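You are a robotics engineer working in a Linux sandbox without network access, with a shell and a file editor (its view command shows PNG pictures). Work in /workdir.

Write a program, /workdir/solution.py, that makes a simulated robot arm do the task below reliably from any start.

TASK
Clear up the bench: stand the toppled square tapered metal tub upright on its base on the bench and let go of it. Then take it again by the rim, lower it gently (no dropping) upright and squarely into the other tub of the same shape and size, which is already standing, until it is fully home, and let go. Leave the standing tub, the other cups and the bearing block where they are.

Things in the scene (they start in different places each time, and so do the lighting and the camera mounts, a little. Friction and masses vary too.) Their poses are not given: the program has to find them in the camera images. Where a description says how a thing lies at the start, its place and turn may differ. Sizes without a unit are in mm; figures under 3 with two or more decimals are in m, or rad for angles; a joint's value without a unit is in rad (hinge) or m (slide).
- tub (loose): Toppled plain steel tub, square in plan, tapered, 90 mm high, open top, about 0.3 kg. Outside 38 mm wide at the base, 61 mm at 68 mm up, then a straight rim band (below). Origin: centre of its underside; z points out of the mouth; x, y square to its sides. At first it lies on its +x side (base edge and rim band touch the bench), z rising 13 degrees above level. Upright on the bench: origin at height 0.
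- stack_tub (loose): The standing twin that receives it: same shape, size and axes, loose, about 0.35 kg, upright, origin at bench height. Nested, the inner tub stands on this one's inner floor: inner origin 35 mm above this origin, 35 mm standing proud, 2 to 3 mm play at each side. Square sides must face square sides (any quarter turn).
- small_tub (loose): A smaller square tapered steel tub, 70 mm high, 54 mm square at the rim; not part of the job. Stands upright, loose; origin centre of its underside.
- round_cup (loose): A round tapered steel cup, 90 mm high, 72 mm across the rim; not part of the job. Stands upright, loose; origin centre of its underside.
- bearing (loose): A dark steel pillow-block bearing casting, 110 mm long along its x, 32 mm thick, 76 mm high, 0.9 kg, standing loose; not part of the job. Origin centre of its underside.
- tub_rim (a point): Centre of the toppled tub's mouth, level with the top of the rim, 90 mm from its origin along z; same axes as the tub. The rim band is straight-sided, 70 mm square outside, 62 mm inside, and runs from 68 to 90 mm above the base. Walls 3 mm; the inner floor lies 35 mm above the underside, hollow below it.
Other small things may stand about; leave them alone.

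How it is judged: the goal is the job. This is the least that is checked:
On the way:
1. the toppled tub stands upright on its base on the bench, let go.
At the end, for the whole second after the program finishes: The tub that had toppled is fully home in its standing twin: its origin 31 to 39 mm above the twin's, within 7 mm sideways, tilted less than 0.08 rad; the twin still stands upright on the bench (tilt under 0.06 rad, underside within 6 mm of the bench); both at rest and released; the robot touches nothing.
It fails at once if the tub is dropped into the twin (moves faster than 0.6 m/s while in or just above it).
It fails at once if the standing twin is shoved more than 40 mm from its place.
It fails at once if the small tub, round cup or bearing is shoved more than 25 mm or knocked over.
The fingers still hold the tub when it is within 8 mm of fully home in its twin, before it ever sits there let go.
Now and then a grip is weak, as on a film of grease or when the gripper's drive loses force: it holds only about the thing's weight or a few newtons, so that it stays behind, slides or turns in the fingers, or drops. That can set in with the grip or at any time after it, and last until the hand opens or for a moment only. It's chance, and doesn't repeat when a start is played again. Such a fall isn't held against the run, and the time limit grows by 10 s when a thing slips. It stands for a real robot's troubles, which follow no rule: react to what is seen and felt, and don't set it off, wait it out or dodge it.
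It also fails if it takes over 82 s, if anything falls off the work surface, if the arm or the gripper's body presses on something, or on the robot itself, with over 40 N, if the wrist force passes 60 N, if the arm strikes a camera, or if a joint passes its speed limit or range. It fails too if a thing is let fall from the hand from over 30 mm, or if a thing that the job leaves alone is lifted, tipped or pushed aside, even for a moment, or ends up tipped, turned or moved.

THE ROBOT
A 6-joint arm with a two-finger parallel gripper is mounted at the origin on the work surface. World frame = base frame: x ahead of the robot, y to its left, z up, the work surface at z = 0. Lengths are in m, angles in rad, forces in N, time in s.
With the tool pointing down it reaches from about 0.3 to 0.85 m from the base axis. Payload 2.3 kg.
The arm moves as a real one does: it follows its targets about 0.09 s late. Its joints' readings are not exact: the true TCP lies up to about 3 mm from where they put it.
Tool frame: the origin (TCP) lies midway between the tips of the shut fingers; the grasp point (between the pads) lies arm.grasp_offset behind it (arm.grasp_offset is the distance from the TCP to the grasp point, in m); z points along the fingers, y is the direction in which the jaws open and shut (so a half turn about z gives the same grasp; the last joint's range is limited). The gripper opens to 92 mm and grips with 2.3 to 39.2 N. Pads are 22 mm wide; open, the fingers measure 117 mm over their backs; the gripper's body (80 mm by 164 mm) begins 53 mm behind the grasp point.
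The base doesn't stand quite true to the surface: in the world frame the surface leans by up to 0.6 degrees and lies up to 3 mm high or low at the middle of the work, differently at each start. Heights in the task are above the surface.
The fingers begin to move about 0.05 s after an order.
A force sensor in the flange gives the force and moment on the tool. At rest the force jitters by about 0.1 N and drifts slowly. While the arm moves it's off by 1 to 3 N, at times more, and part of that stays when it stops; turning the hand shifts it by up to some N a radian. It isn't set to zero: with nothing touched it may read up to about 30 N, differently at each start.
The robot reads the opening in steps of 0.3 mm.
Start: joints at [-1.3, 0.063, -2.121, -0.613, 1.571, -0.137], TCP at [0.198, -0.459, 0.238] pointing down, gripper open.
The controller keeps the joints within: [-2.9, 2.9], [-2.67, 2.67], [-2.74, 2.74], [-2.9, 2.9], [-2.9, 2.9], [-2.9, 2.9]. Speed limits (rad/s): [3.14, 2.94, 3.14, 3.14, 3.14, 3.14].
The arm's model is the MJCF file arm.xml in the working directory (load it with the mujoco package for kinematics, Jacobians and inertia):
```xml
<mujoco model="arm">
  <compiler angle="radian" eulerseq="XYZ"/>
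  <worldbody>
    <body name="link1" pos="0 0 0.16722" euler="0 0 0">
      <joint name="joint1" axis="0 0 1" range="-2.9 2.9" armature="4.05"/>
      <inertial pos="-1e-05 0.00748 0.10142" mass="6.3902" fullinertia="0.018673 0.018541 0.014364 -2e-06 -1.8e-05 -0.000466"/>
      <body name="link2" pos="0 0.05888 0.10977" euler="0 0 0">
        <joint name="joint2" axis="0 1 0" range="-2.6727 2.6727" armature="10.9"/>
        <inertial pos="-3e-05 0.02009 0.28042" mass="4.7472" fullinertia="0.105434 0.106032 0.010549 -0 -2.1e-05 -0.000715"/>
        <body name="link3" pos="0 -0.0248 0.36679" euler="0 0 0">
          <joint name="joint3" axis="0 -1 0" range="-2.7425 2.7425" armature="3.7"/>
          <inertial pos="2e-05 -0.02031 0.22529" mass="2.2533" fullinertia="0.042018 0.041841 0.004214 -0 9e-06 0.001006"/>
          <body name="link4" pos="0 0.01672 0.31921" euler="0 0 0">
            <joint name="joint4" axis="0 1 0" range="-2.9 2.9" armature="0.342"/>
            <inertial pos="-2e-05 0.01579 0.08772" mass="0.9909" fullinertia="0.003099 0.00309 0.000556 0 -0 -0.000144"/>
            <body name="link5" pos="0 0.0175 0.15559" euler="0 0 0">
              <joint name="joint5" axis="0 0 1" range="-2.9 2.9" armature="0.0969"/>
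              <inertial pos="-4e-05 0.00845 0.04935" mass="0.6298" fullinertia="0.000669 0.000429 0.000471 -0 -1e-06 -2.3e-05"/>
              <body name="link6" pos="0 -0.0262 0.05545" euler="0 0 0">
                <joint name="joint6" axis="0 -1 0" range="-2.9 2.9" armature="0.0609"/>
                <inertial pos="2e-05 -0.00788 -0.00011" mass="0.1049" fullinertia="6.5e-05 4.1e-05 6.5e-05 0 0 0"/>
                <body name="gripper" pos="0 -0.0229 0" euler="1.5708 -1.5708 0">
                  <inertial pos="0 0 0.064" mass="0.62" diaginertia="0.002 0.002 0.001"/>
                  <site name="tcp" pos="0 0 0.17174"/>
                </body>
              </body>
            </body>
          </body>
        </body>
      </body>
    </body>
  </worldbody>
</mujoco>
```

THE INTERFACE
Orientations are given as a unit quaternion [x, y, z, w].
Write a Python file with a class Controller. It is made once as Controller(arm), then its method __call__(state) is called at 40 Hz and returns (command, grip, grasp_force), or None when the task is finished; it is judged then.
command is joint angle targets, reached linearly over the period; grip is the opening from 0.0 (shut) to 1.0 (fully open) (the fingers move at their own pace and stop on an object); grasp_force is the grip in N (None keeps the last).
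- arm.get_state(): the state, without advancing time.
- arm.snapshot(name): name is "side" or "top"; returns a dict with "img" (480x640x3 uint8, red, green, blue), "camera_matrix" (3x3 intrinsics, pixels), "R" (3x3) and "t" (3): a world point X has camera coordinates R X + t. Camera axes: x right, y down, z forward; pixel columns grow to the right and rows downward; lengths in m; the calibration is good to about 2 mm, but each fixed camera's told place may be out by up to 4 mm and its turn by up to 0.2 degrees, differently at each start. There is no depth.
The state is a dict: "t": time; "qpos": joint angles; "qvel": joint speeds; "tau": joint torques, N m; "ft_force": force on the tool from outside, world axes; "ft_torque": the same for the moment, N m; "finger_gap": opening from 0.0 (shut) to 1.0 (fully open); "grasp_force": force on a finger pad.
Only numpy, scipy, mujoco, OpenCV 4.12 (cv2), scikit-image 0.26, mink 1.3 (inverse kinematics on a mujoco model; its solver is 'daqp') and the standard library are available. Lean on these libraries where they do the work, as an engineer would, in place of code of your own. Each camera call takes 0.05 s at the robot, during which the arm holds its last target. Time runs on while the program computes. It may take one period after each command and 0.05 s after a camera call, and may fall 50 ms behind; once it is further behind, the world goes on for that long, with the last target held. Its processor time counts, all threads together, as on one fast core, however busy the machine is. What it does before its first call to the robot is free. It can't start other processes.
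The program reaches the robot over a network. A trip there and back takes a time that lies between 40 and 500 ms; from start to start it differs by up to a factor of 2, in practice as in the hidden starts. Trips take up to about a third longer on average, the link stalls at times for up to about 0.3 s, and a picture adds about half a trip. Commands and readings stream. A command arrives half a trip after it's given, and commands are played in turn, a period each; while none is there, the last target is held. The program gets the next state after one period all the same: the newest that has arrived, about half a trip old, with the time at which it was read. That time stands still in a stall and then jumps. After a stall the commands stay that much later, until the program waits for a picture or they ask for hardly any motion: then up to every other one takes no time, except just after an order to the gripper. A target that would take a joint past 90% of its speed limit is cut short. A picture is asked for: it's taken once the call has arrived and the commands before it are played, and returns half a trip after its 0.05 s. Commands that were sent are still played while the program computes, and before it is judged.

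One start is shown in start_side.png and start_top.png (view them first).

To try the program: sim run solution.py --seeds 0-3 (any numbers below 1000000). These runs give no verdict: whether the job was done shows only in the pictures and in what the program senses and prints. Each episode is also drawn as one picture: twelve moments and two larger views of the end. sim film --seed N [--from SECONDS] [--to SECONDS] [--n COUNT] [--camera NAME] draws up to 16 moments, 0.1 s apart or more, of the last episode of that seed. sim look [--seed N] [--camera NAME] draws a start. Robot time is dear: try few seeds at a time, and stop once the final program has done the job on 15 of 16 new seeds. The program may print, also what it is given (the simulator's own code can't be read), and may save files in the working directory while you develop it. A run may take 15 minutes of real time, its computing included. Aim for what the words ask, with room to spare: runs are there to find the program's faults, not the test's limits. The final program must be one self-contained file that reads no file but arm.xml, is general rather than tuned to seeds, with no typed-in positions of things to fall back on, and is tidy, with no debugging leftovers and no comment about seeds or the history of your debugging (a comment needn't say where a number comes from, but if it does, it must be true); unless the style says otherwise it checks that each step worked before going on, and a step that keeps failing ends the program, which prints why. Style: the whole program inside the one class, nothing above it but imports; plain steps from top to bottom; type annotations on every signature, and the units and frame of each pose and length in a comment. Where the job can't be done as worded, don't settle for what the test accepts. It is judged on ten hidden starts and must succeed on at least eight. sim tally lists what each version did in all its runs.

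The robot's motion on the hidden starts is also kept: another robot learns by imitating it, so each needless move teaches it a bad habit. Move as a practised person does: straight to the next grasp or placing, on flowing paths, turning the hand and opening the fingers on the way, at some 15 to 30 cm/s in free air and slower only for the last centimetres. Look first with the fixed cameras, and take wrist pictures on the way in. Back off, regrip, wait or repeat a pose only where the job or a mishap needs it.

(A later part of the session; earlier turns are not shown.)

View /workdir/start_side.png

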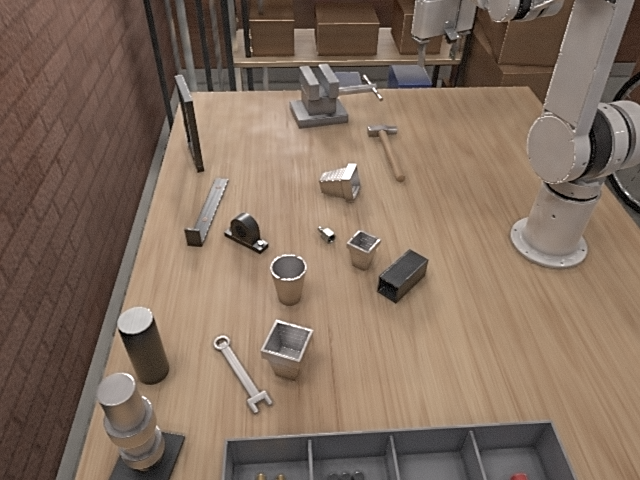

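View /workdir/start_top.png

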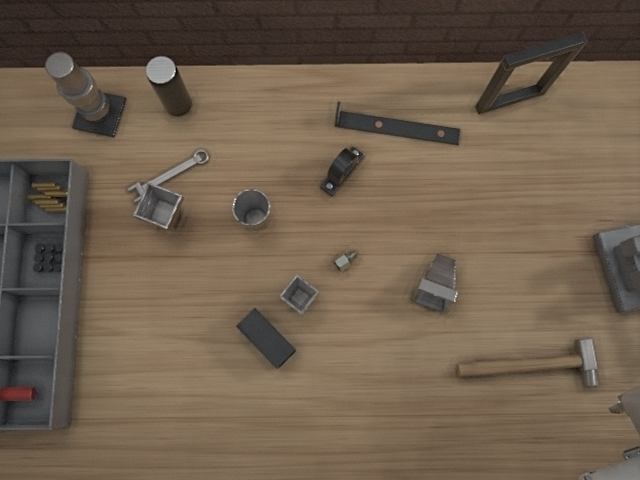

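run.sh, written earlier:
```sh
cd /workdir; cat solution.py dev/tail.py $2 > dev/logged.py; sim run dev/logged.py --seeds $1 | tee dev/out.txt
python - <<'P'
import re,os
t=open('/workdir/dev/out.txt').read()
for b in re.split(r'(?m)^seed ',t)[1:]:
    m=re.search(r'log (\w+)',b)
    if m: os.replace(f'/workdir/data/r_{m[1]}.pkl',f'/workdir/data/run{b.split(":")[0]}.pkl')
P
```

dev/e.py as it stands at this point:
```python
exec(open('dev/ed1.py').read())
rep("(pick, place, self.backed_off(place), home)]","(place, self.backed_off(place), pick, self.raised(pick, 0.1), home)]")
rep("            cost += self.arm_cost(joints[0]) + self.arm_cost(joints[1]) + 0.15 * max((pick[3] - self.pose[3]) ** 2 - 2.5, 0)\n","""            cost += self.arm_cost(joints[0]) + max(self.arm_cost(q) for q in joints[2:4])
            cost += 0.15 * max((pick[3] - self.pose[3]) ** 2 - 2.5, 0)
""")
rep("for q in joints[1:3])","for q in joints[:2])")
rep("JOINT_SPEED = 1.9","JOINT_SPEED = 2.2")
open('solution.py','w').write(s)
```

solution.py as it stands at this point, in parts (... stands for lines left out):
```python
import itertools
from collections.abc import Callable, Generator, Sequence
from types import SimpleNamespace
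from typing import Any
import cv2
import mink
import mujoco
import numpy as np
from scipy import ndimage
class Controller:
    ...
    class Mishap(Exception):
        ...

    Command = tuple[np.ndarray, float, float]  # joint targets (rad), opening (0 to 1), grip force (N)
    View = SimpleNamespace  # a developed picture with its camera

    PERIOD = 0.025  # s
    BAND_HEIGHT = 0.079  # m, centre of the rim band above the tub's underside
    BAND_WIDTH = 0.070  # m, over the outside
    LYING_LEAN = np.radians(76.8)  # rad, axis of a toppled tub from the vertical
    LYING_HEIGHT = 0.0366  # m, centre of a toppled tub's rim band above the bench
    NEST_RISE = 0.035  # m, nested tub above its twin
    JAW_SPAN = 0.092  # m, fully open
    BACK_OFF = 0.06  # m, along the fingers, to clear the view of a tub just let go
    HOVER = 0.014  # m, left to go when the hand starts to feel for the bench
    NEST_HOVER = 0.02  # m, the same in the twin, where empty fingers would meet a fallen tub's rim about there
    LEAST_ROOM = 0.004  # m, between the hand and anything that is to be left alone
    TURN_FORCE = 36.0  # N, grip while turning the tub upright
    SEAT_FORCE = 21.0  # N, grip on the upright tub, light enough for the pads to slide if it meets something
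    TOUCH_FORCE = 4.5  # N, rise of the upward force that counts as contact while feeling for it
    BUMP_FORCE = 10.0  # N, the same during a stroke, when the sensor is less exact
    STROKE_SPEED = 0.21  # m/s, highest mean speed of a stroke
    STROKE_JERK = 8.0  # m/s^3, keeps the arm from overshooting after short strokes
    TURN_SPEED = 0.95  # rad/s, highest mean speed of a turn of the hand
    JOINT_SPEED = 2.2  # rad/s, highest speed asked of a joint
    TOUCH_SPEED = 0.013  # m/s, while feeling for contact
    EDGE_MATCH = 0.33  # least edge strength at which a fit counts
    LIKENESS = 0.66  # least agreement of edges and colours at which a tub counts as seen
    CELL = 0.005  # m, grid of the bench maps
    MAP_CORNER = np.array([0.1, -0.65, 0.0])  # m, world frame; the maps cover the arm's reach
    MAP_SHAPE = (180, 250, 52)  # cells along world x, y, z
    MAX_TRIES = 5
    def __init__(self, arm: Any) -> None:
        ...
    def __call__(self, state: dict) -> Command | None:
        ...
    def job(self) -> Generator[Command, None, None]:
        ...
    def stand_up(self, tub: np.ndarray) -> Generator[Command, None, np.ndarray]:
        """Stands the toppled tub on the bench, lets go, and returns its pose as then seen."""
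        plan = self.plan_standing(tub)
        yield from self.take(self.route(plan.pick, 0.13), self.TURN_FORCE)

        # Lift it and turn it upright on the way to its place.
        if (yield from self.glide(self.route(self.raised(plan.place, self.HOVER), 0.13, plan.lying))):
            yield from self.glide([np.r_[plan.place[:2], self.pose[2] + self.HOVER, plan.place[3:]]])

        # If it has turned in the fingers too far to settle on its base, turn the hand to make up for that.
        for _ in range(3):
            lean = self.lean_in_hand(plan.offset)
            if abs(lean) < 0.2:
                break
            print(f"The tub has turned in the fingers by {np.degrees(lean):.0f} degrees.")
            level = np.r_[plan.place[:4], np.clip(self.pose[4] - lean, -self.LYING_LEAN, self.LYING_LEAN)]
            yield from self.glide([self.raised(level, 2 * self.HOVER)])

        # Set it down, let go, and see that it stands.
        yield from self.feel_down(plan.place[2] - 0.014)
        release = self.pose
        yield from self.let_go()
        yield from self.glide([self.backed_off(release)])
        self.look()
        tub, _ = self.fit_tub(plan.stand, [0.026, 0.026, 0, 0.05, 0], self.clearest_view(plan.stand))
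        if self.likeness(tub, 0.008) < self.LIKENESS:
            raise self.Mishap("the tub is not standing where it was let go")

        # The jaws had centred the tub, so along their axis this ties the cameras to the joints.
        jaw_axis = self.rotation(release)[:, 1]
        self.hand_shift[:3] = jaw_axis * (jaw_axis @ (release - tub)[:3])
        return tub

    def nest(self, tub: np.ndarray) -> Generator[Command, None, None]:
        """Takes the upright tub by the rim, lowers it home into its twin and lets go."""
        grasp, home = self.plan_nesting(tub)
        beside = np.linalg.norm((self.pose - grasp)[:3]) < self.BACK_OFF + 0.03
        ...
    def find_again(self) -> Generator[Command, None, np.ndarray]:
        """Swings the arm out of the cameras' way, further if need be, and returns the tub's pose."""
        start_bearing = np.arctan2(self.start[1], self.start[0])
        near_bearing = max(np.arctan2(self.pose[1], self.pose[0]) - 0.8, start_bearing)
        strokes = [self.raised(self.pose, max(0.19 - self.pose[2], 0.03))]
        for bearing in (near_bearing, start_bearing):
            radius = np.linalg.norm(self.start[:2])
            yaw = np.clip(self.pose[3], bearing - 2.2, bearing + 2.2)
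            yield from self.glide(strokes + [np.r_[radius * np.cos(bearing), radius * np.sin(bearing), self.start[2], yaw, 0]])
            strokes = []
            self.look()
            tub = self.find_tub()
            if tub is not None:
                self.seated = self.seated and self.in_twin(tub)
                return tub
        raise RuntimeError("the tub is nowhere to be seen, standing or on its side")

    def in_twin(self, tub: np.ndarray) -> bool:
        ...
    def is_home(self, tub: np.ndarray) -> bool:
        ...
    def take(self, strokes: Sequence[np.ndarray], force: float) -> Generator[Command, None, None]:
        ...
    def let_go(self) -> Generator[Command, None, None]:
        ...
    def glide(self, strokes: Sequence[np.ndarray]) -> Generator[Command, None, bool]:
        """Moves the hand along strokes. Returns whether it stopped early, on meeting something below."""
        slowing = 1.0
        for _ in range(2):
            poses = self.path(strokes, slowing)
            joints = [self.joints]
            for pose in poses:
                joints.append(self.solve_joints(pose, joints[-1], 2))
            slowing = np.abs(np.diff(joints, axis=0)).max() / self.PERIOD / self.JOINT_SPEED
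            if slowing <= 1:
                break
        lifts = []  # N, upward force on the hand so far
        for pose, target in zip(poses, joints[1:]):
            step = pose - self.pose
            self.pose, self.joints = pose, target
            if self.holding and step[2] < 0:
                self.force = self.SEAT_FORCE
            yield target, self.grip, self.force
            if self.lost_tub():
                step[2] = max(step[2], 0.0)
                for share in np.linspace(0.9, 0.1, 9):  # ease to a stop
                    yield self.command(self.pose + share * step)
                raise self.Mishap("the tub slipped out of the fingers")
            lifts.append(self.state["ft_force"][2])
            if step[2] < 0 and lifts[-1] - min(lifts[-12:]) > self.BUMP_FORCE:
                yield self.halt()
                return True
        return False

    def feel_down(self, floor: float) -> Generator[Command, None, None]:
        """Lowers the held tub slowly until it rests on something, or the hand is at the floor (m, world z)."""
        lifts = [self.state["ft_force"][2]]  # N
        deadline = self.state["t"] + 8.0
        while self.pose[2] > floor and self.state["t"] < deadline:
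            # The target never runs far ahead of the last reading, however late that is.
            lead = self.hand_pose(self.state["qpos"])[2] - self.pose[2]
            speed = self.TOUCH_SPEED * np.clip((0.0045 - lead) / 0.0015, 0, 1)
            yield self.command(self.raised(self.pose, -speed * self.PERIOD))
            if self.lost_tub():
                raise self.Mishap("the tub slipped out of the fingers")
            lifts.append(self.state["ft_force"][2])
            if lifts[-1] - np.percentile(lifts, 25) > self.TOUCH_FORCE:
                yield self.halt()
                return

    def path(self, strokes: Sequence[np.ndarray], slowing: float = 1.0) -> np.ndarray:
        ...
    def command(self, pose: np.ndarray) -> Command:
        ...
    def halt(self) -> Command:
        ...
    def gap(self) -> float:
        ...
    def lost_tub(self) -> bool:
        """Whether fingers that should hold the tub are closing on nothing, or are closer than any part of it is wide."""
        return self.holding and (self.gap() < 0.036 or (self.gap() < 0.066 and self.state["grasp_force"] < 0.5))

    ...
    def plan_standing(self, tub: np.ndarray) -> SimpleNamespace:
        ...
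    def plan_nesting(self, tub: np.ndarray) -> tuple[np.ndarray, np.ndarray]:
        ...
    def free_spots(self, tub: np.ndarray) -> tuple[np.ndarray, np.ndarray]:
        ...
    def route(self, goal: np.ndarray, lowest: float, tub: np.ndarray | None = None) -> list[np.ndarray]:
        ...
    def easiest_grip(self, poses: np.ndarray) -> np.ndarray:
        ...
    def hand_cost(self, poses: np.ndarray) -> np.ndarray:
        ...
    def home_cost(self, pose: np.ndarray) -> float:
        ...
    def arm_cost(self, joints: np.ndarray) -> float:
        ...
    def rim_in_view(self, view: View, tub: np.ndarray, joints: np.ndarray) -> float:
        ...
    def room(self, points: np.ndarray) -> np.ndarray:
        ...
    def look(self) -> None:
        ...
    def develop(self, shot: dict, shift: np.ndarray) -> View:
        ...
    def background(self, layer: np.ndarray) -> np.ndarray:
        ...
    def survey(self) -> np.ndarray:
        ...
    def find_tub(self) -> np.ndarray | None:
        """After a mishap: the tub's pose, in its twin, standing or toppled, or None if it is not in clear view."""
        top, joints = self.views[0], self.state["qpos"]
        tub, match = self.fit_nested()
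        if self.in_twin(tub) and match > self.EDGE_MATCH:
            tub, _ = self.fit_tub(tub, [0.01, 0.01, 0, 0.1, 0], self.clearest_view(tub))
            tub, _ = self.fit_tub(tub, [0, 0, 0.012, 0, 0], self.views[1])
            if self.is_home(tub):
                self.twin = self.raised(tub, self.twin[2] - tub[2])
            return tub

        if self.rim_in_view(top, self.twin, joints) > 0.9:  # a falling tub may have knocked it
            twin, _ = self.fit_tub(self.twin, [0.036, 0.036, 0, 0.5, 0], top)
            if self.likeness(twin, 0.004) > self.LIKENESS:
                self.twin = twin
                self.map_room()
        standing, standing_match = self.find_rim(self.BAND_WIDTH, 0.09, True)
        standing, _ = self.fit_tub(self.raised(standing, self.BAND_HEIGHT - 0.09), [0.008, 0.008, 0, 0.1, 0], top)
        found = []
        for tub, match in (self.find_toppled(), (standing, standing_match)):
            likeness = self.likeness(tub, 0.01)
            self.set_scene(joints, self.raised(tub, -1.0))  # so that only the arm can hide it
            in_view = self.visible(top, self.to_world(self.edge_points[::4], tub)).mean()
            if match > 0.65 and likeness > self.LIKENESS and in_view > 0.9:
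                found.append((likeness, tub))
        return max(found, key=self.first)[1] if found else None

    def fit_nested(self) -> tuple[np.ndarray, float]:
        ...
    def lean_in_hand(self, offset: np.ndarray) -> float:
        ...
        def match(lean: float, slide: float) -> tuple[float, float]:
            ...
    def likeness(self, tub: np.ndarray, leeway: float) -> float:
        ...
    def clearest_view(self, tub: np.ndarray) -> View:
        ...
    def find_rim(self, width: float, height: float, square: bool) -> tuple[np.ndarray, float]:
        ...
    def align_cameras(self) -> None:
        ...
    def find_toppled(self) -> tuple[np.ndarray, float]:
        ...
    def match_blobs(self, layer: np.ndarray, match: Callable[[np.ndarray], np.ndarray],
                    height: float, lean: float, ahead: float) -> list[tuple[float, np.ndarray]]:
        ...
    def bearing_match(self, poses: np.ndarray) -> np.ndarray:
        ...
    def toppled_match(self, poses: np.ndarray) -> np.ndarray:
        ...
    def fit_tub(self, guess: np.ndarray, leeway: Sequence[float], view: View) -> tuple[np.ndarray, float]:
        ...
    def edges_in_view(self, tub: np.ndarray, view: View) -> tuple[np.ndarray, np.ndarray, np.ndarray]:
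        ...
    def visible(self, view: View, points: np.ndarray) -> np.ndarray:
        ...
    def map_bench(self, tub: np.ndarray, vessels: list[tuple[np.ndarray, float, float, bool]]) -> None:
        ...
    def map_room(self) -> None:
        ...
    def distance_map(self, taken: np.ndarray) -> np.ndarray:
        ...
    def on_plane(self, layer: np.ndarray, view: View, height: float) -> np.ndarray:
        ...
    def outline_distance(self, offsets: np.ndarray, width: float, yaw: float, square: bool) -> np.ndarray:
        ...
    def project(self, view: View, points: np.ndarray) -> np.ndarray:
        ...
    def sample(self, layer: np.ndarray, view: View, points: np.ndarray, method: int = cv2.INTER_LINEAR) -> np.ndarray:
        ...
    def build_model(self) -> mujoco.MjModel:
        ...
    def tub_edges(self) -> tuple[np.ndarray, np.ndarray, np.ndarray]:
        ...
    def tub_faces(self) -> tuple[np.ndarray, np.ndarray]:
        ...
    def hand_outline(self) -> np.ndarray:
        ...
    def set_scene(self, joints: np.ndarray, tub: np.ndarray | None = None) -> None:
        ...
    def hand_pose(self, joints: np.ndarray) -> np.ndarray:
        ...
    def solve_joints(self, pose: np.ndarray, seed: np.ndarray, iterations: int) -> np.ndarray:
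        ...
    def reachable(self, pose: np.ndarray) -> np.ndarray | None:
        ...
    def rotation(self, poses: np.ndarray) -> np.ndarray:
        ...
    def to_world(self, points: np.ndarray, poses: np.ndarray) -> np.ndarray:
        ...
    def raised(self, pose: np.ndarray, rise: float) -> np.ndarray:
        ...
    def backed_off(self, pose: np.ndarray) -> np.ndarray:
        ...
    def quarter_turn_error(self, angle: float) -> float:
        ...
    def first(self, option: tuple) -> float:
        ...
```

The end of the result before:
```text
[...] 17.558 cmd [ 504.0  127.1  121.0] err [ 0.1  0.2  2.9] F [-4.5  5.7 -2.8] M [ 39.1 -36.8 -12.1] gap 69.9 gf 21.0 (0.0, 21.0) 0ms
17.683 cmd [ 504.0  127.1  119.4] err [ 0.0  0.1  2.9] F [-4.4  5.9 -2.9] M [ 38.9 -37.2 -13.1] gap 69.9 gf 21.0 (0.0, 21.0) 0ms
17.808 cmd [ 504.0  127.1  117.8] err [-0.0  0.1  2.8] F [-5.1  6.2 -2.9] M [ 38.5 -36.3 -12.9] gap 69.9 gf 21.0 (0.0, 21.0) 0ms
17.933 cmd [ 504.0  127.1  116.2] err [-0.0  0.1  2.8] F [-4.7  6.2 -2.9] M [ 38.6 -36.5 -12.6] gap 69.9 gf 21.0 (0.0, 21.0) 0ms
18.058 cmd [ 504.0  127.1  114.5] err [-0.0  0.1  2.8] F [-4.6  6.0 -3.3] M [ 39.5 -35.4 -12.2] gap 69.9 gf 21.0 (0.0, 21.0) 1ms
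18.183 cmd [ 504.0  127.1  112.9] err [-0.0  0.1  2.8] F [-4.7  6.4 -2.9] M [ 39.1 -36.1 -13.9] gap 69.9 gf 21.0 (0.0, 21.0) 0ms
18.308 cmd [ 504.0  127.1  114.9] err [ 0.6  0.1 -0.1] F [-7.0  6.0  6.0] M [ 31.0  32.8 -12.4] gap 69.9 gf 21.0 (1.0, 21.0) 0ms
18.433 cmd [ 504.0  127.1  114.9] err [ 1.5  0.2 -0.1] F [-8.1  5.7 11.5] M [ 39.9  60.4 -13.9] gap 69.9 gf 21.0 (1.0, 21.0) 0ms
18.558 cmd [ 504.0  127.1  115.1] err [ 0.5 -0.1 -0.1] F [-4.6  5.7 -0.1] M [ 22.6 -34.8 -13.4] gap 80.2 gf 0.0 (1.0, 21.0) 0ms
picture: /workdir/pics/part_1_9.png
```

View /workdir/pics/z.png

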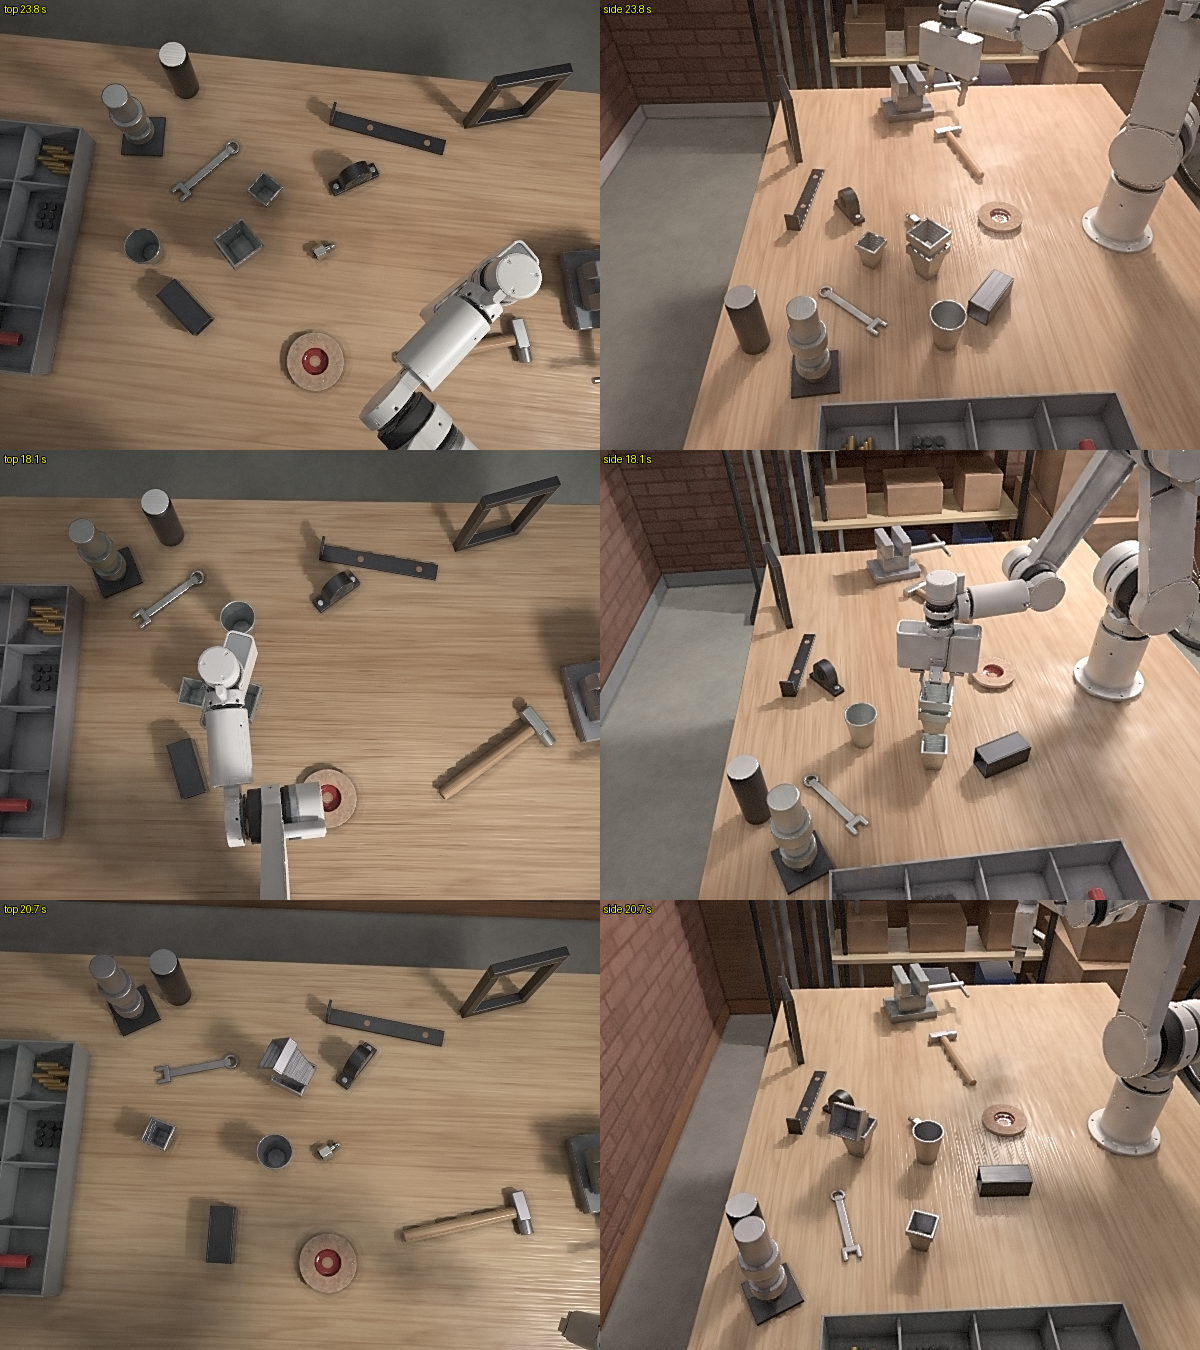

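```bash
cd /workdir; cat > dev/e.py <<'E'
exec(open('dev/ed1.py').read())
rep("""                step[2] = max(step[2], 0.0)
                for share in np.linspace(0.9, 0.1, 9):  # ease to a stop
                    yield self.command(self.pose + share * step)
                raise self.Mishap("the tub slipped out of the fingers")
""","""                yield from self.give_up_grip(step)
""")
rep("""            if self.lost_tub():
                raise self.Mishap("the tub slipped out of the fingers")
""","""            if self.lost_tub():
                yield from self.give_up_grip(np.zeros(5))
""")
rep("    def path(",'''    def give_up_grip(self, step: np.ndarray) -> Generator[Command, None, None]:
        """Ends a move once the tub has slipped, with a Mishap. step: the hand's last change of pose."""
        self.holding = False
        step[2] = max(step[2], 0.0)
        began = self.state["t"]
        while self.state["t"] < began + 0.35:
            step = 0.8 * step
            yield self.command(self.pose + step)
        if self.gap() < self.NARROWEST:  # the fingers are empty, and may have shut inside the tub's mouth
            yield from self.glide([self.raised(self.pose, 0.04)])
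        raise self.Mishap("the tub slipped out of the fingers")

    def path(''')
rep("self.gap() < 0.036 or","self.gap() < self.NARROWEST or")
rep("    LYING_LEAN =","    NARROWEST = 0.036  # m, a little less than the tub's width at its base\n    LYING_LEAN =")
rep("""        strokes = [self.raised(self.pose, max(0.19 - self.pose[2], 0.03))]""","""        strokes = [self.raised(self.pose, 0.2 - self.pose[2])] if self.pose[2] < 0.19 else []""")
rep("""        # The jaws had centred the tub, so along their axis this ties the cameras to the joints.
        jaw_axis = self.rotation(release)[:, 1]
        self.hand_shift[:3] = jaw_axis * (jaw_axis @ (release - tub)[:3])
""","""        # The jaws had centred the tub. Unless it has rocked away, that ties the cameras to the joints along their axis.
        if np.linalg.norm((plan.stand - tub)[:2]) < 0.014:
            jaw_axis = self.rotation(release)[:, 1]
            self.hand_shift[:3] = jaw_axis * (jaw_axis @ (release - tub)[:3])
""")
rep("if self.likeness(twin, 0.004) > self.LIKENESS:","if self.likeness(twin, 0.004) > self.LIKENESS + 0.1:")
open('solution.py','w').write(s)
E
python dev/e.py; bash dev/run.sh 12 dev/fD.py; cat solution.py | head -330
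```

```bash
cd /workdir; sleep 45; tail -n +331 solution.py | head -250
```

```text
seed 12: ran (22.47 s, 1.38 s of it while the program computed)
  peaks (forces smoothed over 0.04 s; joint_speed as a share of its limit): {'wrist_N': 26.13, 'joint_speed': 0.55}
  printed:
    0.6 plan 1.9 [ 0.5883 -0.0864  0.0366 -2.1444 -0.4189] [ 0.52    0.01    0.079  -1.8208  0.9215]
    7.5 like [ 0.52    0.01    0.093  -1.8208  0.    ] 0.82
    8.4 release z 85.1
    10.2 like [ 0.5202  0.0124  0.079  -1.8152  0.    ] 0.84
    10.2 nest [ 0.5206  0.0123  0.079  -1.8152  0.    ] [ 0.4748  0.1248  0.114  -1.8208  0.    ] shift [ 0.0004 -0.0001]
    Try 1, at 14.5 s: the tub slipped out of the fingers.
    14.5 release z 174.1
    18.1 nested [  5.7778   0.      36.3333 -72.2222   0.    ] 0.21
    18.1 like [0.5031 0.1218 0.079  1.2764 0.    ] 0.73
    18.1 like [ 0.2422  0.4953  0.0366 -1.5068  1.3404] 0.55
    18.1 like [ 0.5219 -0.5368  0.079   0.1483  0.    ] 0.51
    20.7 nested [ 5.7778  0.     37.6667 -5.5556  0.    ] 0.19
    20.7 like [0.5038 0.1216 0.079  1.2764 0.    ] 0.72
    20.7 like [ 0.2415  0.4951  0.0366 -1.5179  1.3404] 0.56
    20.7 like [ 0.5224 -0.532   0.079   0.1222  0.    ] 0.5
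    Stopped: the tub is nowhere to be seen, standing or on its side.
    log 6e1e55
seed 12 drawn, picture: /workdir/pics/film_74_12.png
1 run
import itertools
from collections.abc import Callable, Generator, Sequence
from types import SimpleNamespace
from typing import Any

import cv2
import mink
import mujoco
import numpy as np
from scipy import ndimage


class Controller:
    """Stands the toppled tub up on the bench, takes it again by the rim and nests it in its twin.

    Lengths are in m, angles in rad, forces in N, times in s. A pose is (x, y, z, yaw, lean) in the
    world frame: a turn about the vertical, then a lean of the upright axis toward that heading.
    The hand's pose is that of its grasp point; the jaws shut along the (level) axis of the lean.
    A tub's pose is that of the centre of its rim band.
    """

    class Mishap(Exception):
        """A step went wrong in a way that a fresh look and another try can mend."""

    Command = tuple[np.ndarray, float, float]  # joint targets (rad), opening (0 to 1), grip force (N)
    View = SimpleNamespace  # a developed picture with its camera

    PERIOD = 0.025  # s
    BAND_HEIGHT = 0.079  # m, centre of the rim band above the tub's underside
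    BAND_WIDTH = 0.070  # m, over the outside
    NARROWEST = 0.036  # m, a little less than the tub's width at its base
    LYING_LEAN = np.radians(76.8)  # rad, axis of a toppled tub from the vertical
    LYING_HEIGHT = 0.0366  # m, centre of a toppled tub's rim band above the bench
    NEST_RISE = 0.035  # m, nested tub above its twin
    JAW_SPAN = 0.092  # m, fully open
    BACK_OFF = 0.06  # m, along the fingers, to clear the view of a tub just let go
    HOVER = 0.014  # m, left to go when the hand starts to feel for the bench
    NEST_HOVER = 0.02  # m, the same in the twin, where empty fingers would meet a fallen tub's rim about there
    LEAST_ROOM = 0.004  # m, between the hand and anything that is to be left alone
    TURN_FORCE = 36.0  # N, grip while turning the tub upright
    SEAT_FORCE = 21.0  # N, grip on the upright tub, light enough for the pads to slide if it meets something
    TOUCH_FORCE = 4.5  # N, rise of the upward force that counts as contact while feeling for it
    BUMP_FORCE = 10.0  # N, the same during a stroke, when the sensor is less exact
    STROKE_SPEED = 0.21  # m/s, highest mean speed of a stroke
    STROKE_JERK = 8.0  # m/s^3, keeps the arm from overshooting after short strokes
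    TURN_SPEED = 0.95  # rad/s, highest mean speed of a turn of the hand
    JOINT_SPEED = 2.2  # rad/s, highest speed asked of a joint
    TOUCH_SPEED = 0.013  # m/s, while feeling for contact
    EDGE_MATCH = 0.33  # least edge strength at which a fit counts
    LIKENESS = 0.66  # least agreement of edges and colours at which a tub counts as seen
    CELL = 0.005  # m, grid of the bench maps
    MAP_CORNER = np.array([0.1, -0.65, 0.0])  # m, world frame; the maps cover the arm's reach
    MAP_SHAPE = (180, 250, 52)  # cells along world x, y, z
    MAX_TRIES = 5

    def __init__(self, arm: Any) -> None:
        cv2.setNumThreads(1)
        self.arm = arm
        self.model = self.build_model()
        self.scene = mujoco.MjData(self.model)
        self.configuration = mink.Configuration(self.model)
        self.tcp_task = mink.FrameTask("tcp", "site", position_cost=1.0, orientation_cost=0.3, lm_damping=0.01)
        self.edge_points, self.edge_directions, self.edge_weights = self.tub_edges()
        self.face_points, self.face_normals = self.tub_faces()
        self.on_rim = self.edge_points[:, 2] > 0.0109
        self.hand_points = self.hand_outline()
        self.grid = self.MAP_CORNER[:2] + self.CELL * np.dstack(np.indices(self.MAP_SHAPE[:2]))  # m, world x, y
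        self.in_reach = np.abs(np.linalg.norm(self.grid, axis=2) - 0.575) < 0.275
        self.camera_shift = {"top": np.zeros(3), "side": np.zeros(3)}  # m, world frame
        self.hand_shift = np.zeros(5)  # m, world frame: a pose by the joints less the same by the cameras
        self.grip, self.force = 1.0, self.TURN_FORCE
        self.holding = False
        self.seated = False  # whether the hand has lowered the tub all the way into its twin
        self.steps = self.job()

    def __call__(self, state: dict) -> Command | None:
        self.state = state
        try:
            return next(self.steps, None)
        except RuntimeError as reason:
            print(f"Stopped: {reason}.")
            return None

    # ------------------------------------------------------------------ the job

    def job(self) -> Generator[Command, None, None]:
        """Looks, stands the tub up and nests it; after a mishap, finds the tub again and goes on from there."""
        self.joints = np.array(self.state["qpos"])
        self.pose = self.start = self.hand_pose(self.joints)
        tub = self.survey()
        for tries in range(1, self.MAX_TRIES + 1):
            try:
                if tub[4] != 0:
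                    tub = yield from self.stand_up(tub)
                yield from self.nest(tub)
                break
            except self.Mishap as mishap:
                print(f"Try {tries}, at {self.state['t']:.1f} s: {mishap}.")
                yield from self.let_go()
                if tries == self.MAX_TRIES:
                    raise RuntimeError(f"{tries} tries failed, the last because {mishap}") from mishap
            tub = yield from self.find_again()
            if self.seated and self.is_home(tub):
                break
        print("Done: the tub is home in its twin.")

    def stand_up(self, tub: np.ndarray) -> Generator[Command, None, np.ndarray]:
        """Stands the toppled tub on the bench, lets go, and returns its pose as then seen."""
        plan = self.plan_standing(tub)
        yield from self.take(self.route(plan.pick, 0.13), self.TURN_FORCE)

        # Lift it and turn it upright on the way to its place.
        if (yield from self.glide(self.route(self.raised(plan.place, self.HOVER), 0.13, plan.lying))):
            yield from self.glide([np.r_[plan.place[:2], self.pose[2] + self.HOVER, plan.place[3:]]])

        # If it has turned in the fingers too far to settle on its base, turn the hand to make up for that.
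        for _ in range(3):
            lean = self.lean_in_hand(plan.offset)
            if abs(lean) < 0.2:
                break
            print(f"The tub has turned in the fingers by {np.degrees(lean):.0f} degrees.")
            level = np.r_[plan.place[:4], np.clip(self.pose[4] - lean, -self.LYING_LEAN, self.LYING_LEAN)]
            yield from self.glide([self.raised(level, 2 * self.HOVER)])

        # Set it down, let go, and see that it stands.
        yield from self.feel_down(plan.place[2] - 0.014)
        release = self.pose
        yield from self.let_go()
        yield from self.glide([self.backed_off(release)])
        self.look()
        tub, _ = self.fit_tub(plan.stand, [0.026, 0.026, 0, 0.05, 0], self.clearest_view(plan.stand))
        if self.likeness(tub, 0.008) < self.LIKENESS:
            raise self.Mishap("the tub is not standing where it was let go")

        # The jaws had centred the tub. Unless it has rocked away, that ties the cameras to the joints along their axis.
        if np.linalg.norm((plan.stand - tub)[:2]) < 0.014:
            jaw_axis = self.rotation(release)[:, 1]
            self.hand_shift[:3] = jaw_axis * (jaw_axis @ (release - tub)[:3])
        return tub

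    def nest(self, tub: np.ndarray) -> Generator[Command, None, None]:
        """Takes the upright tub by the rim, lowers it home into its twin and lets go."""
        grasp, home = self.plan_nesting(tub)
        beside = np.linalg.norm((self.pose - grasp)[:3]) < self.BACK_OFF + 0.03
        yield from self.take([grasp] if beside else self.route(grasp, grasp[2] + 0.07), self.SEAT_FORCE)

        # Carry it over the twin's rim, unless it has fallen in already, and lower it until it rests.
        over_rim = self.twin[2] + (0.06 if self.in_twin(tub) else 0.115)  # m, grasp point above the bench
        if not (yield from self.glide(self.route(self.raised(home, self.NEST_HOVER), over_rim, grasp))):
            yield from self.feel_down(home[2] - 0.007)

        # The pads can have slid by the height of the band at most; a higher stop is a jam.
        if self.pose[2] > home[2] + 0.024:
            if not (yield from self.glide(self.route(self.raised(grasp, self.HOVER), over_rim, self.pose))):
                yield from self.feel_down(grasp[2] - 0.007)
            raise self.Mishap("the tub caught on its twin and was put back")
        self.seated = True

        yield from self.let_go()
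        yield from self.glide([self.raised(home, 0.08)])
        self.look()
        tub, match = self.fit_nested()
        if match < self.EDGE_MATCH or not self.is_home(tub):
            raise self.Mishap("the tub does not look fully home")

    def find_again(self) -> Generator[Command, None, np.ndarray]:
        """Swings the arm out of the cameras' way, further if need be, and returns the tub's pose."""
        start_bearing = np.arctan2(self.start[1], self.start[0])
        near_bearing = max(np.arctan2(self.pose[1], self.pose[0]) - 0.8, start_bearing)
        strokes = [self.raised(self.pose, 0.2 - self.pose[2])] if self.pose[2] < 0.19 else []
        for bearing in (near_bearing, start_bearing):
            radius = np.linalg.norm(self.start[:2])
            yaw = np.clip(self.pose[3], bearing - 2.2, bearing + 2.2)
            yield from self.glide(strokes + [np.r_[radius * np.cos(bearing), radius * np.sin(bearing), self.start[2], yaw, 0]])
            strokes = []
            self.look()
            tub = self.find_tub()
            if tub is not None:
                self.seated = self.seated and self.in_twin(tub)
                return tub
        raise RuntimeError("the tub is nowhere to be seen, standing or on its side")

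    def in_twin(self, tub: np.ndarray) -> bool:
        return bool(tub[2] > self.twin[2] + 0.02)

    def is_home(self, tub: np.ndarray) -> bool:
        return self.in_twin(tub) and bool(tub[2] < self.twin[2] + self.NEST_RISE + 0.005)

    # ------------------------------------------------------------------ motion

    def take(self, strokes: Sequence[np.ndarray], force: float) -> Generator[Command, None, None]:
        """Moves in, shuts the fingers, and checks by the opening that they are on the rim band."""
        if (yield from self.glide(strokes)):
            raise self.Mishap("the hand met something on its way down")
        self.grip, self.force = 0.0, force
        began = moved = self.state["t"]
        gap = self.gap()
        while self.state["t"] < began + 2.0 and (gap > self.JAW_SPAN - 0.005 or self.state["t"] < moved + 0.07):
            yield self.command(self.pose)
            if abs(self.gap() - gap) > 0.0005:
                gap, moved = self.gap(), self.state["t"]
        if abs(gap - self.BAND_WIDTH) > 0.005:
            raise self.Mishap(f"the fingers shut to {gap * 1000:.0f} mm, not on the rim band")
        self.holding = True

    def let_go(self) -> Generator[Command, None, None]:
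        self.grip, self.holding = 1.0, False
        began = self.state["t"]
        while self.gap() < self.BAND_WIDTH + 0.006:
            if self.state["t"] > began + 3.0:
                raise RuntimeError("the fingers do not open")
            yield self.command(self.pose)

    def glide(self, strokes: Sequence[np.ndarray]) -> Generator[Command, None, bool]:
        """Moves the hand along strokes. Returns whether it stopped early, on meeting something below."""
        slowing = 1.0
        for _ in range(2):
            poses = self.path(strokes, slowing)
            joints = [self.joints]
            for pose in poses:
                joints.append(self.solve_joints(pose, joints[-1], 2))
            slowing = np.abs(np.diff(joints, axis=0)).max() / self.PERIOD / self.JOINT_SPEED
            if slowing <= 1:
                break
        lifts = []  # N, upward force on the hand so far
        for pose, target in zip(poses, joints[1:]):
            step = pose - self.pose
            self.pose, self.joints = pose, target
            if self.holding and step[2] < 0:
                self.force = self.SEAT_FORCE
            yield target, self.grip, self.force
            if self.lost_tub():
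                yield from self.give_up_grip(step)
            lifts.append(self.state["ft_force"][2])
            if step[2] < 0 and lifts[-1] - min(lifts[-12:]) > self.BUMP_FORCE:
                yield self.halt()
                return True
        return False

    def feel_down(self, floor: float) -> Generator[Command, None, None]:
        """Lowers the held tub slowly until it rests on something, or the hand is at the floor (m, world z)."""
        lifts = [self.state["ft_force"][2]]  # N
        deadline = self.state["t"] + 8.0
        while self.pose[2] > floor and self.state["t"] < deadline:
            # The target never runs far ahead of the last reading, however late that is.
            lead = self.hand_pose(self.state["qpos"])[2] - self.pose[2]
            speed = self.TOUCH_SPEED * np.clip((0.0045 - lead) / 0.0015, 0, 1)
            yield self.command(self.raised(self.pose, -speed * self.PERIOD))
            if self.lost_tub():
                yield from self.give_up_grip(np.zeros(5))
            lifts.append(self.state["ft_force"][2])
            if lifts[-1] - np.percentile(lifts, 25) > self.TOUCH_FORCE:
                yield self.halt()
                return

    def give_up_grip(self, step: np.ndarray) -> Generator[Command, None, None]:
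        """Ends a move once the tub has slipped, with a Mishap. step: the hand's last change of pose."""
        self.holding = False
        step[2] = max(step[2], 0.0)
        began = self.state["t"]
        while self.state["t"] < began + 0.35:
            step = 0.8 * step
            yield self.command(self.pose + step)
        if self.gap() < self.NARROWEST:  # the fingers are empty, and may have shut inside the tub's mouth
            yield from self.glide([self.raised(self.pose, 0.04)])
        raise self.Mishap("the tub slipped out of the fingers")

    def path(self, strokes: Sequence[np.ndarray], slowing: float = 1.0) -> np.ndarray:
        """Hand poses, one per period, along overlapping minimum-jerk strokes to each of the given poses in turn."""
        steps = np.diff([self.pose, *strokes], axis=0)
        lengths, turns = np.linalg.norm(steps[:, :3], axis=1), np.linalg.norm(steps[:, 3:], axis=1)
        spans = slowing * np.max([lengths / self.STROKE_SPEED, np.cbrt(60 * lengths / self.STROKE_JERK),
                                  turns / self.TURN_SPEED], axis=0).clip(0.4)
        begins = np.r_[0.0, np.cumsum(spans[:-1] - 0.55 * np.minimum(spans[:-1], spans[1:]))]
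        times = np.arange(self.PERIOD, (begins + spans).max() + self.PERIOD, self.PERIOD)
        phase = ((times[:, None] - begins) / spans).clip(0, 1)
        return self.pose + (phase ** 3 * (10 - 15 * phase + 6 * phase ** 2)) @ steps

    def command(self, pose: np.ndarray) -> Command:
        """The command for a hand pose close to the last one."""
        self.pose = pose
        self.joints = self.solve_joints(pose, self.joints, 2)
        return self.joints, self.grip, self.force

    def halt(self) -> Command:
        """The command that takes the target back up to the height at which the hand was last read."""
        return self.command(self.raised(self.pose, self.hand_pose(self.state["qpos"])[2] - self.pose[2]))

    def gap(self) -> float:
        """Opening between the pads (m)."""
        return self.state["finger_gap"] * self.JAW_SPAN

    def lost_tub(self) -> bool:
        """Whether fingers that should hold the tub are closing on nothing, or are closer than any part of it is wide."""
        return self.holding and (self.gap() < self.NARROWEST or (self.gap() < 0.066 and self.state["grasp_force"] < 0.5))

    # ------------------------------------------------------------------ planning

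    def plan_standing(self, tub: np.ndarray) -> SimpleNamespace:
        """Chooses how to grip the toppled tub and where to stand it, square with its twin.

        The hand turns through the tub's whole lean, so it leans one way at the pick and the other
        way at the placing. Options are ranked by the hand's room and travel; the best are then
        checked for the arm's reach and room and for the cameras' view of the stood tub.
        """
        picks = []
        for lean, rise in itertools.product(np.radians(np.arange(0, 60, 8)), (0.0, 0.01, 0.02, 0.027)):
            # rise: m, grasp point above the axis of the lying tub, which lifts the hand over its neighbours
            pick = np.r_[tub[:3] - rise * self.rotation(tub)[:, 0], tub[3], lean]
            picks.append((self.hand_cost(pick[None])[0] + 20 * rise + 1000 * rise ** 2 + (lean - self.LYING_LEAN / 2) ** 2, pick, rise))

        spots, spot_cost = self.free_spots(tub)
        options = []
        for quarter in range(-2, 3):
            turn = self.quarter_turn_error(self.twin[3] - tub[3]) + quarter * np.pi / 2
            yaw = tub[3] + turn
            stands = np.c_[spots, np.tile([self.BAND_HEIGHT, yaw, 0.0], (len(spots), 1))]
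            home_cost = self.home_cost(np.r_[self.twin[:2], self.twin[2] + self.NEST_RISE, yaw, 0.0])
            stand_cost = spot_cost + self.hand_cost(stands) + home_cost + 0.2 * turn ** 2
            choices = []
            for pick_cost, pick, rise in sorted(picks, key=self.first)[:8]:
                places = stands + [-rise * np.cos(yaw), -rise * np.sin(yaw), 0, 0, pick[4] - self.LYING_LEAN]
                costs = pick_cost + stand_cost + self.hand_cost(places)
                choices += [(costs[i], pick, places[i], stands[i]) for i in np.argsort(costs)[:5]]
            options += sorted(choices, key=self.first)[:20]

        best = SimpleNamespace(cost=np.inf)
        for cost, pick, place, stand in sorted(options, key=self.first):
            if cost >= best.cost:
                break
```

```text
            home = np.r_[self.twin[:2], self.twin[2] + self.NEST_RISE, stand[3:]]
            pick, place, home, stand, lying = self.easiest_grip(np.array([pick, place, home, stand, tub]))
            joints = [self.reachable(pose) for pose in (place, self.backed_off(place), pick, self.raised(pick, 0.1), home)]
            if any(q is None for q in joints):
                continue
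            cost += self.arm_cost(joints[0]) + max(self.arm_cost(q) for q in joints[2:4])
            cost += 0.15 * max((pick[3] - self.pose[3]) ** 2 - 2.5, 0)
            held, free = ([1 - self.rim_in_view(view, stand, q) for view in self.views] for q in joints[:2])
            cost += 0.9 * min(held) + 0.3 * sum(held) + 0.8 * free[0] + 0.6 * min(free)
            if cost < best.cost:
                offset = (stand - place)[:3] @ self.rotation(stand)  # m, tub axes: from the grasp point to its pose
                best = SimpleNamespace(cost=cost, pick=pick, place=place, stand=stand, lying=lying, offset=offset)
        if best.cost == np.inf:
            raise RuntimeError("there is no way to stand the tub up clear of the things around it")
        return best

    def plan_nesting(self, tub: np.ndarray) -> tuple[np.ndarray, np.ndarray]:
        """Hand poses for taking the upright tub from above and for holding it home in its twin."""
        options = []
        for quarter in range(-2, 3):
            yaw = self.pose[3] + self.quarter_turn_error(tub[3] - self.pose[3]) + quarter * np.pi / 2
            grasp = np.r_[tub[:3], yaw, 0.0] + self.hand_shift
            home = np.r_[self.twin[:3], yaw + self.quarter_turn_error(self.twin[3] - yaw), 0.0] + self.hand_shift
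            home = self.raised(home, self.NEST_RISE)
            options.append((abs(quarter) + self.hand_cost(grasp[None])[0] + self.home_cost(home), grasp, home))
        for cost, grasp, home in sorted(options, key=self.first):
            if cost < np.inf and self.reachable(grasp) is not None and self.reachable(home) is not None:
                return grasp, home
        raise RuntimeError("there is no way to take the standing tub clear of the things around it")

    def free_spots(self, tub: np.ndarray) -> tuple[np.ndarray, np.ndarray]:
        """Bare places (world x, y) to stand the tub, near the twin and on the way to it, with costs."""
        spots = self.grid[::3, ::3].reshape(-1, 2)
        room = self.bare_room[::3, ::3].ravel()
        to_twin = np.linalg.norm(spots - self.twin[:2], axis=1)
        radius = np.linalg.norm(spots, axis=1)
        cost = (3.5 * np.linalg.norm(spots - tub[:2], axis=1) + 5 * to_twin + 20 * (0.075 - room).clip(0)
                + 20 * (0.12 - to_twin).clip(0) + 10 * (np.abs(radius - 0.56) - 0.12).clip(0))
        order = [i for i in np.argsort(cost) if room[i] > 0.04]
        chosen: list[int] = []
        for i in order[:500]:
            if not chosen or np.linalg.norm(spots[chosen] - spots[i], axis=1).min() > 0.035:
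                chosen.append(i)
        if not chosen:
            raise RuntimeError("no bare place on the bench to stand the tub")
        return spots[chosen[:30]], cost[chosen[:30]]

    def route(self, goal: np.ndarray, lowest: float, tub: np.ndarray | None = None) -> list[np.ndarray]:
        """The lowest up, over and down strokes that clear everything.

        lowest: m, least height of the grasp point above the bench on the way over. tub: pose of a held tub now.
        """
        start, points = self.pose, self.hand_points
        if tub is not None:
            points = np.r_[points, (self.to_world(self.edge_points[::3], tub) - start[:3]) @ self.rotation(start)]
        for height in lowest + 0.02 * np.arange(7):
            strokes = [np.r_[goal[:2], height, goal[3:]], goal]
            if start[2] < height - 0.005:
                strokes.insert(0, np.r_[start[:2], height, start[3:]])
            poses = self.path(strokes)[::3]
            room = self.room(self.to_world(points, poses)).min(axis=1)
            # Near either end the hand can have no more room than it has at that end.
            wanted = np.min([room[end] - 0.004 + 0.3 * np.linalg.norm((poses - poses[end])[:, :2], axis=1)
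                             for end in (0, -1)], axis=0).clip(max=0.02)
            if (room >= wanted).all():
                break
        return strokes

    def easiest_grip(self, poses: np.ndarray) -> np.ndarray:
        """Of the half turns that give the same grips, the nearest that the last joint allows for the first three poses."""
        options = []
        for half in range(-3, 4):
            turned = poses * [1, 1, 1, 1, (-1) ** half] + [0, 0, 0, half * np.pi, 0]
            wrist = np.arctan2(turned[:3, 1], turned[:3, 0]) - turned[:3, 3]  # rad, about the last joint's angle
            options.append((abs(turned[0, 3] - self.pose[3]) + 20 * max(np.abs(wrist).max() - 2.5, 0), turned))
        return min(options, key=self.first)[1]

    def hand_cost(self, poses: np.ndarray) -> np.ndarray:
        """Cost of each hand pose for lack of room, and for leaning toward the base, which lowers the forearm."""
        points = self.to_world(self.hand_points, poses)
        room = self.room(points).min(axis=1)
        low = points[:, self.hand_points[:, 2] > 0.05, 2].min(axis=1)  # m, gripper body above the bench
        inward = -np.sin(poses[:, 4]) * np.cos(poses[:, 3] - np.arctan2(poses[:, 1], poses[:, 0]))
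        cost = 0.6 * (0.04 - room).clip(0) / 0.04 + 3 * ((0.025 - room).clip(0) / 0.017) ** 3 + 50 * (0.045 - low).clip(0) + 8 * (inward - 0.3).clip(0)
        return np.where((room < self.LEAST_ROOM) | (low < 0.02), np.inf, cost)

    def home_cost(self, pose: np.ndarray) -> float:
        """Cost of the hand's pose over the twin. It is capped, since the map can overrate heights and the twin is the goal."""
        return min(self.hand_cost(pose[None])[0], 6.0)

    def arm_cost(self, joints: np.ndarray) -> float:
        """Cost of a posture for lack of room around the wrist and for nearness to a singularity or a folded elbow."""
        self.set_scene(joints)
        links = np.array([self.scene.body(name).xpos for name in ("link4", "link5", "link6", "gripper")])
        links = np.r_[links, [links[0] - 0.07 * self.scene.joint("joint4").xaxis]]  # far end of the wrist motor
        room = min(self.room(links).min() - 0.05, links[:, 2].min() - 0.09)
        if room < 0:
            return np.inf
        elbow = max(joints[2] + 0.7, 0) + 4 * max(-2.45 - joints[2], 0)  # rad, too straight or too folded
        return 100 * max(0.03 - room, 0) + 4 * max(0.65 - np.sin(joints[4]), 0) + 4 * elbow

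    def rim_in_view(self, view: View, tub: np.ndarray, joints: np.ndarray) -> float:
        """The share of a tub's rim that a camera sees past the arm."""
        self.set_scene(joints, tub)
        return self.visible(view, self.to_world(self.edge_points[self.on_rim][::4], tub)).mean()

    def room(self, points: np.ndarray) -> np.ndarray:
        """Distance (m) from world points to the nearest thing that is to be left alone."""
        cells = np.rint((points - self.MAP_CORNER) / self.CELL).astype(int).clip(0, np.array(self.MAP_SHAPE) - 1)
        above = (points[..., 2] - self.MAP_SHAPE[2] * self.CELL).clip(0)
        return self.distances[cells[..., 2], cells[..., 0], cells[..., 1]] + above

    # ------------------------------------------------------------------ seeing

    def look(self) -> None:
        self.views = [self.develop(self.arm.snapshot(name), self.camera_shift[name]) for name in ("top", "side")]
        self.state = self.arm.get_state()

    def develop(self, shot: dict, shift: np.ndarray) -> View:
        """Turns a picture into maps of steel, darkness and edges. shift: correction of the camera's place."""
        red, green, blue = cv2.split(shot["img"].astype(np.float32) + 4)
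        light = (red + green + blue) / 3
        # The bench is warm in colour, in shadow too; steel that faces up is grey.
        warmth = cv2.GaussianBlur((red - blue) / (red + blue), (0, 0), 0.7)
        steel = ((0.85 - warmth / self.background(warmth * 400).clip(48) * 400) / 0.35).clip(0, 1)
        light = light / self.background(light).clip(20)
        layers = [cv2.GaussianBlur(layer, (0, 0), 0.8)
                  for layer in (np.log(light + 0.2), (red - blue) / self.background(red - blue).clip(20))]
        slopes = cv2.merge([cv2.Sobel(layer, -1, dx, 1 - dx, scale=0.125) for layer in layers for dx in (1, 0)])
        eye = shift - shot["R"].T @ shot["t"]  # m, world frame
        return SimpleNamespace(eye=eye, matrix=shot["camera_matrix"] @ shot["R"], steel=steel, slopes=slopes,
                               metal=np.maximum(steel, ((0.72 - light) / 0.4).clip(0, 1)))

    def background(self, layer: np.ndarray) -> np.ndarray:
        """The bench's own level in a picture layer that runs from 0 to 255."""
        small = cv2.resize(layer, None, fx=0.125, fy=0.125, interpolation=cv2.INTER_AREA).clip(0, 255).astype(np.uint8)
        return cv2.resize(cv2.medianBlur(small, 19).astype(np.float32), layer.shape[::-1])

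    def survey(self) -> np.ndarray:
        """Finds the twin, the other things and the toppled tub, whose pose it returns."""
        self.look()
        self.unclaimed = self.in_reach.copy()  # cells of the bench map that no known vessel takes
        vessels = []
        for width, height, square in ((self.BAND_WIDTH, 0.09, True), (0.072, 0.09, False), (0.054, 0.07, True)):
            pose, match = self.find_rim(width, height, square)
            if match > 0.5:
                vessels.append((pose, width, height, square))
                self.unclaimed &= np.linalg.norm(self.grid - pose[:2], axis=2) > 0.045
            elif not vessels:
                raise RuntimeError("the standing tub is not to be seen")
        self.twin = np.r_[vessels[0][0][:2], self.BAND_HEIGHT, vessels[0][0][3:]]
        self.align_cameras()
        tub, match = self.find_toppled()
        if match < 0.65:
            raise RuntimeError("the toppled tub is not to be seen")
        self.map_bench(tub, [(self.twin, *vessels[0][1:]), *vessels[1:]])
        return tub

    def find_tub(self) -> np.ndarray | None:
        """After a mishap: the tub's pose, in its twin, standing or toppled, or None if it is not in clear view."""
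        top, joints = self.views[0], self.state["qpos"]
        tub, match = self.fit_nested()
        if self.in_twin(tub) and match > self.EDGE_MATCH:
            tub, _ = self.fit_tub(tub, [0.01, 0.01, 0, 0.1, 0], self.clearest_view(tub))
            tub, _ = self.fit_tub(tub, [0, 0, 0.012, 0, 0], self.views[1])
            if self.is_home(tub):
                self.twin = self.raised(tub, self.twin[2] - tub[2])
            return tub

        if self.rim_in_view(top, self.twin, joints) > 0.9:  # a falling tub may have knocked it
            twin, _ = self.fit_tub(self.twin, [0.036, 0.036, 0, 0.5, 0], top)
            if self.likeness(twin, 0.004) > self.LIKENESS + 0.1:
                self.twin = twin
                self.map_room()
        standing, standing_match = self.find_rim(self.BAND_WIDTH, 0.09, True)
        standing, _ = self.fit_tub(self.raised(standing, self.BAND_HEIGHT - 0.09), [0.008, 0.008, 0, 0.1, 0], top)
        found = []
        for tub, match in (self.find_toppled(), (standing, standing_match)):
            likeness = self.likeness(tub, 0.01)
            self.set_scene(joints, self.raised(tub, -1.0))  # so that only the arm can hide it
            in_view = self.visible(top, self.to_world(self.edge_points[::4], tub)).mean()
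            if match > 0.65 and likeness > self.LIKENESS and in_view > 0.9:
                found.append((likeness, tub))
        return max(found, key=self.first)[1] if found else None

    def fit_nested(self) -> tuple[np.ndarray, float]:
        """Pose of the uppermost tub at the twin's place, with its height from the side picture, and the match."""
        fits = [self.fit_tub(self.raised(self.twin, rise), [0.004, 0, 0.018, 0.05, 0], self.views[1])
                for rise in (0, self.NEST_RISE, 2 * self.NEST_RISE)]
        return fits[np.argmax([match for _, match in fits])]

    def lean_in_hand(self, offset: np.ndarray) -> float:
        """Looks at the held tub and returns its lean. offset: m, tub axes, from the grasp point to its pose."""
        self.look()

        def match(lean: float, slide: float) -> tuple[float, float]:
            # slide: m, by which the tub has slipped along its axis
            tub = np.r_[self.pose[:4], lean]
            tub[:3] = self.to_world(offset[None] - [0, 0, slide], tub)[0]
            return self.likeness(tub, 0.02), lean

        matches = [match(lean, 0.0) for lean in (0.0, -0.28, 0.28)]
        upright = matches[0][0]
        if upright < max(max(matches)[0], self.LIKENESS + 0.08):
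            matches += [match(lean, slide) for lean in 0.14 * np.arange(-10, 11) for slide in (0.0, 0.017)]
        likeness, lean = max(matches)
        return lean if likeness > max(upright + 0.04, self.LIKENESS) else 0.0

    def likeness(self, tub: np.ndarray, leeway: float) -> float:
        """How well edges and colours in both pictures agree with a tub within leeway (m, level) of a pose."""
        scores, shares = [], []
        for view in self.views:
            pose, edges = self.fit_tub(tub, [leeway, leeway, 0, 0, 0], view)
            points, normals = self.to_world(self.face_points, pose), self.face_normals @ self.rotation(pose).T
            sight = (points - view.eye) / np.linalg.norm(points - view.eye, axis=1, keepdims=True)
            facing = -(sight * normals).sum(axis=1)
            self.set_scene(self.state["qpos"], pose)
            weights = facing.clip(0) * self.visible(view, points) + 1e-6
            # The mouth is grey, and so is any face that mirrors the ceiling and not the bench.
            grey = (self.face_normals[:, 2] > 0.9) | (sight[:, 2] + 2 * facing * normals[:, 2] > 0)
            wrong = np.abs(self.sample(view.steel, view, points[None])[0] - grey)
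            scores.append(edges + 0.4 * (1 - np.average(wrong, weights=weights)))
            shares.append(weights.sum() / facing.clip(0).sum())
        return np.average(scores, weights=shares)

    def clearest_view(self, tub: np.ndarray) -> View:
        """The top picture, which is the more exact, unless the arm hides much of the tub's rim in it."""
        top, side = (self.rim_in_view(view, tub, self.state["qpos"]) for view in self.views)
        return self.views[0] if top >= 0.6 * side else self.views[1]

    def find_rim(self, width: float, height: float, square: bool) -> tuple[np.ndarray, float]:
        """Pose of the best match for the mouth of a standing vessel, and how well it matches (up to 1)."""
        top, side = (self.on_plane(view.steel, view, height) for view in self.views)
        offsets = np.dstack(np.mgrid[-13:14, -13:14]) * self.CELL
        corners = np.linalg.norm(offsets, axis=2) > 0.53 * width  # what tells a square from a circle
        matches = []
        for yaw in np.radians(np.arange(0, 90, 6)) if square else [0.0]:
            outside = self.outline_distance(offsets, width, yaw, square)
            inner = (-outside / 0.004).clip(0, 1) * (1 + 12 * corners)
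            outer = (1 - np.abs(outside - 0.006) / 0.006).clip(0)
            kernel = inner / inner.sum() - outer / outer.sum()
            # The side picture may be some cells off, so its best match nearby counts.
            match = 0.75 * cv2.filter2D(top, -1, kernel) + 0.25 * cv2.dilate(cv2.filter2D(side, -1, kernel), np.ones((5, 5)))
            cell = np.unravel_index((match * self.unclaimed).argmax(), match.shape)
            matches.append((match[cell] * self.unclaimed[cell], np.r_[self.grid[cell], height, yaw, 0.0]))
        score, pose = max(matches, key=self.first)
        return pose, score

    def align_cameras(self) -> None:
        """Measures the twin with each camera alone and shifts both cameras so that they agree on it."""
```

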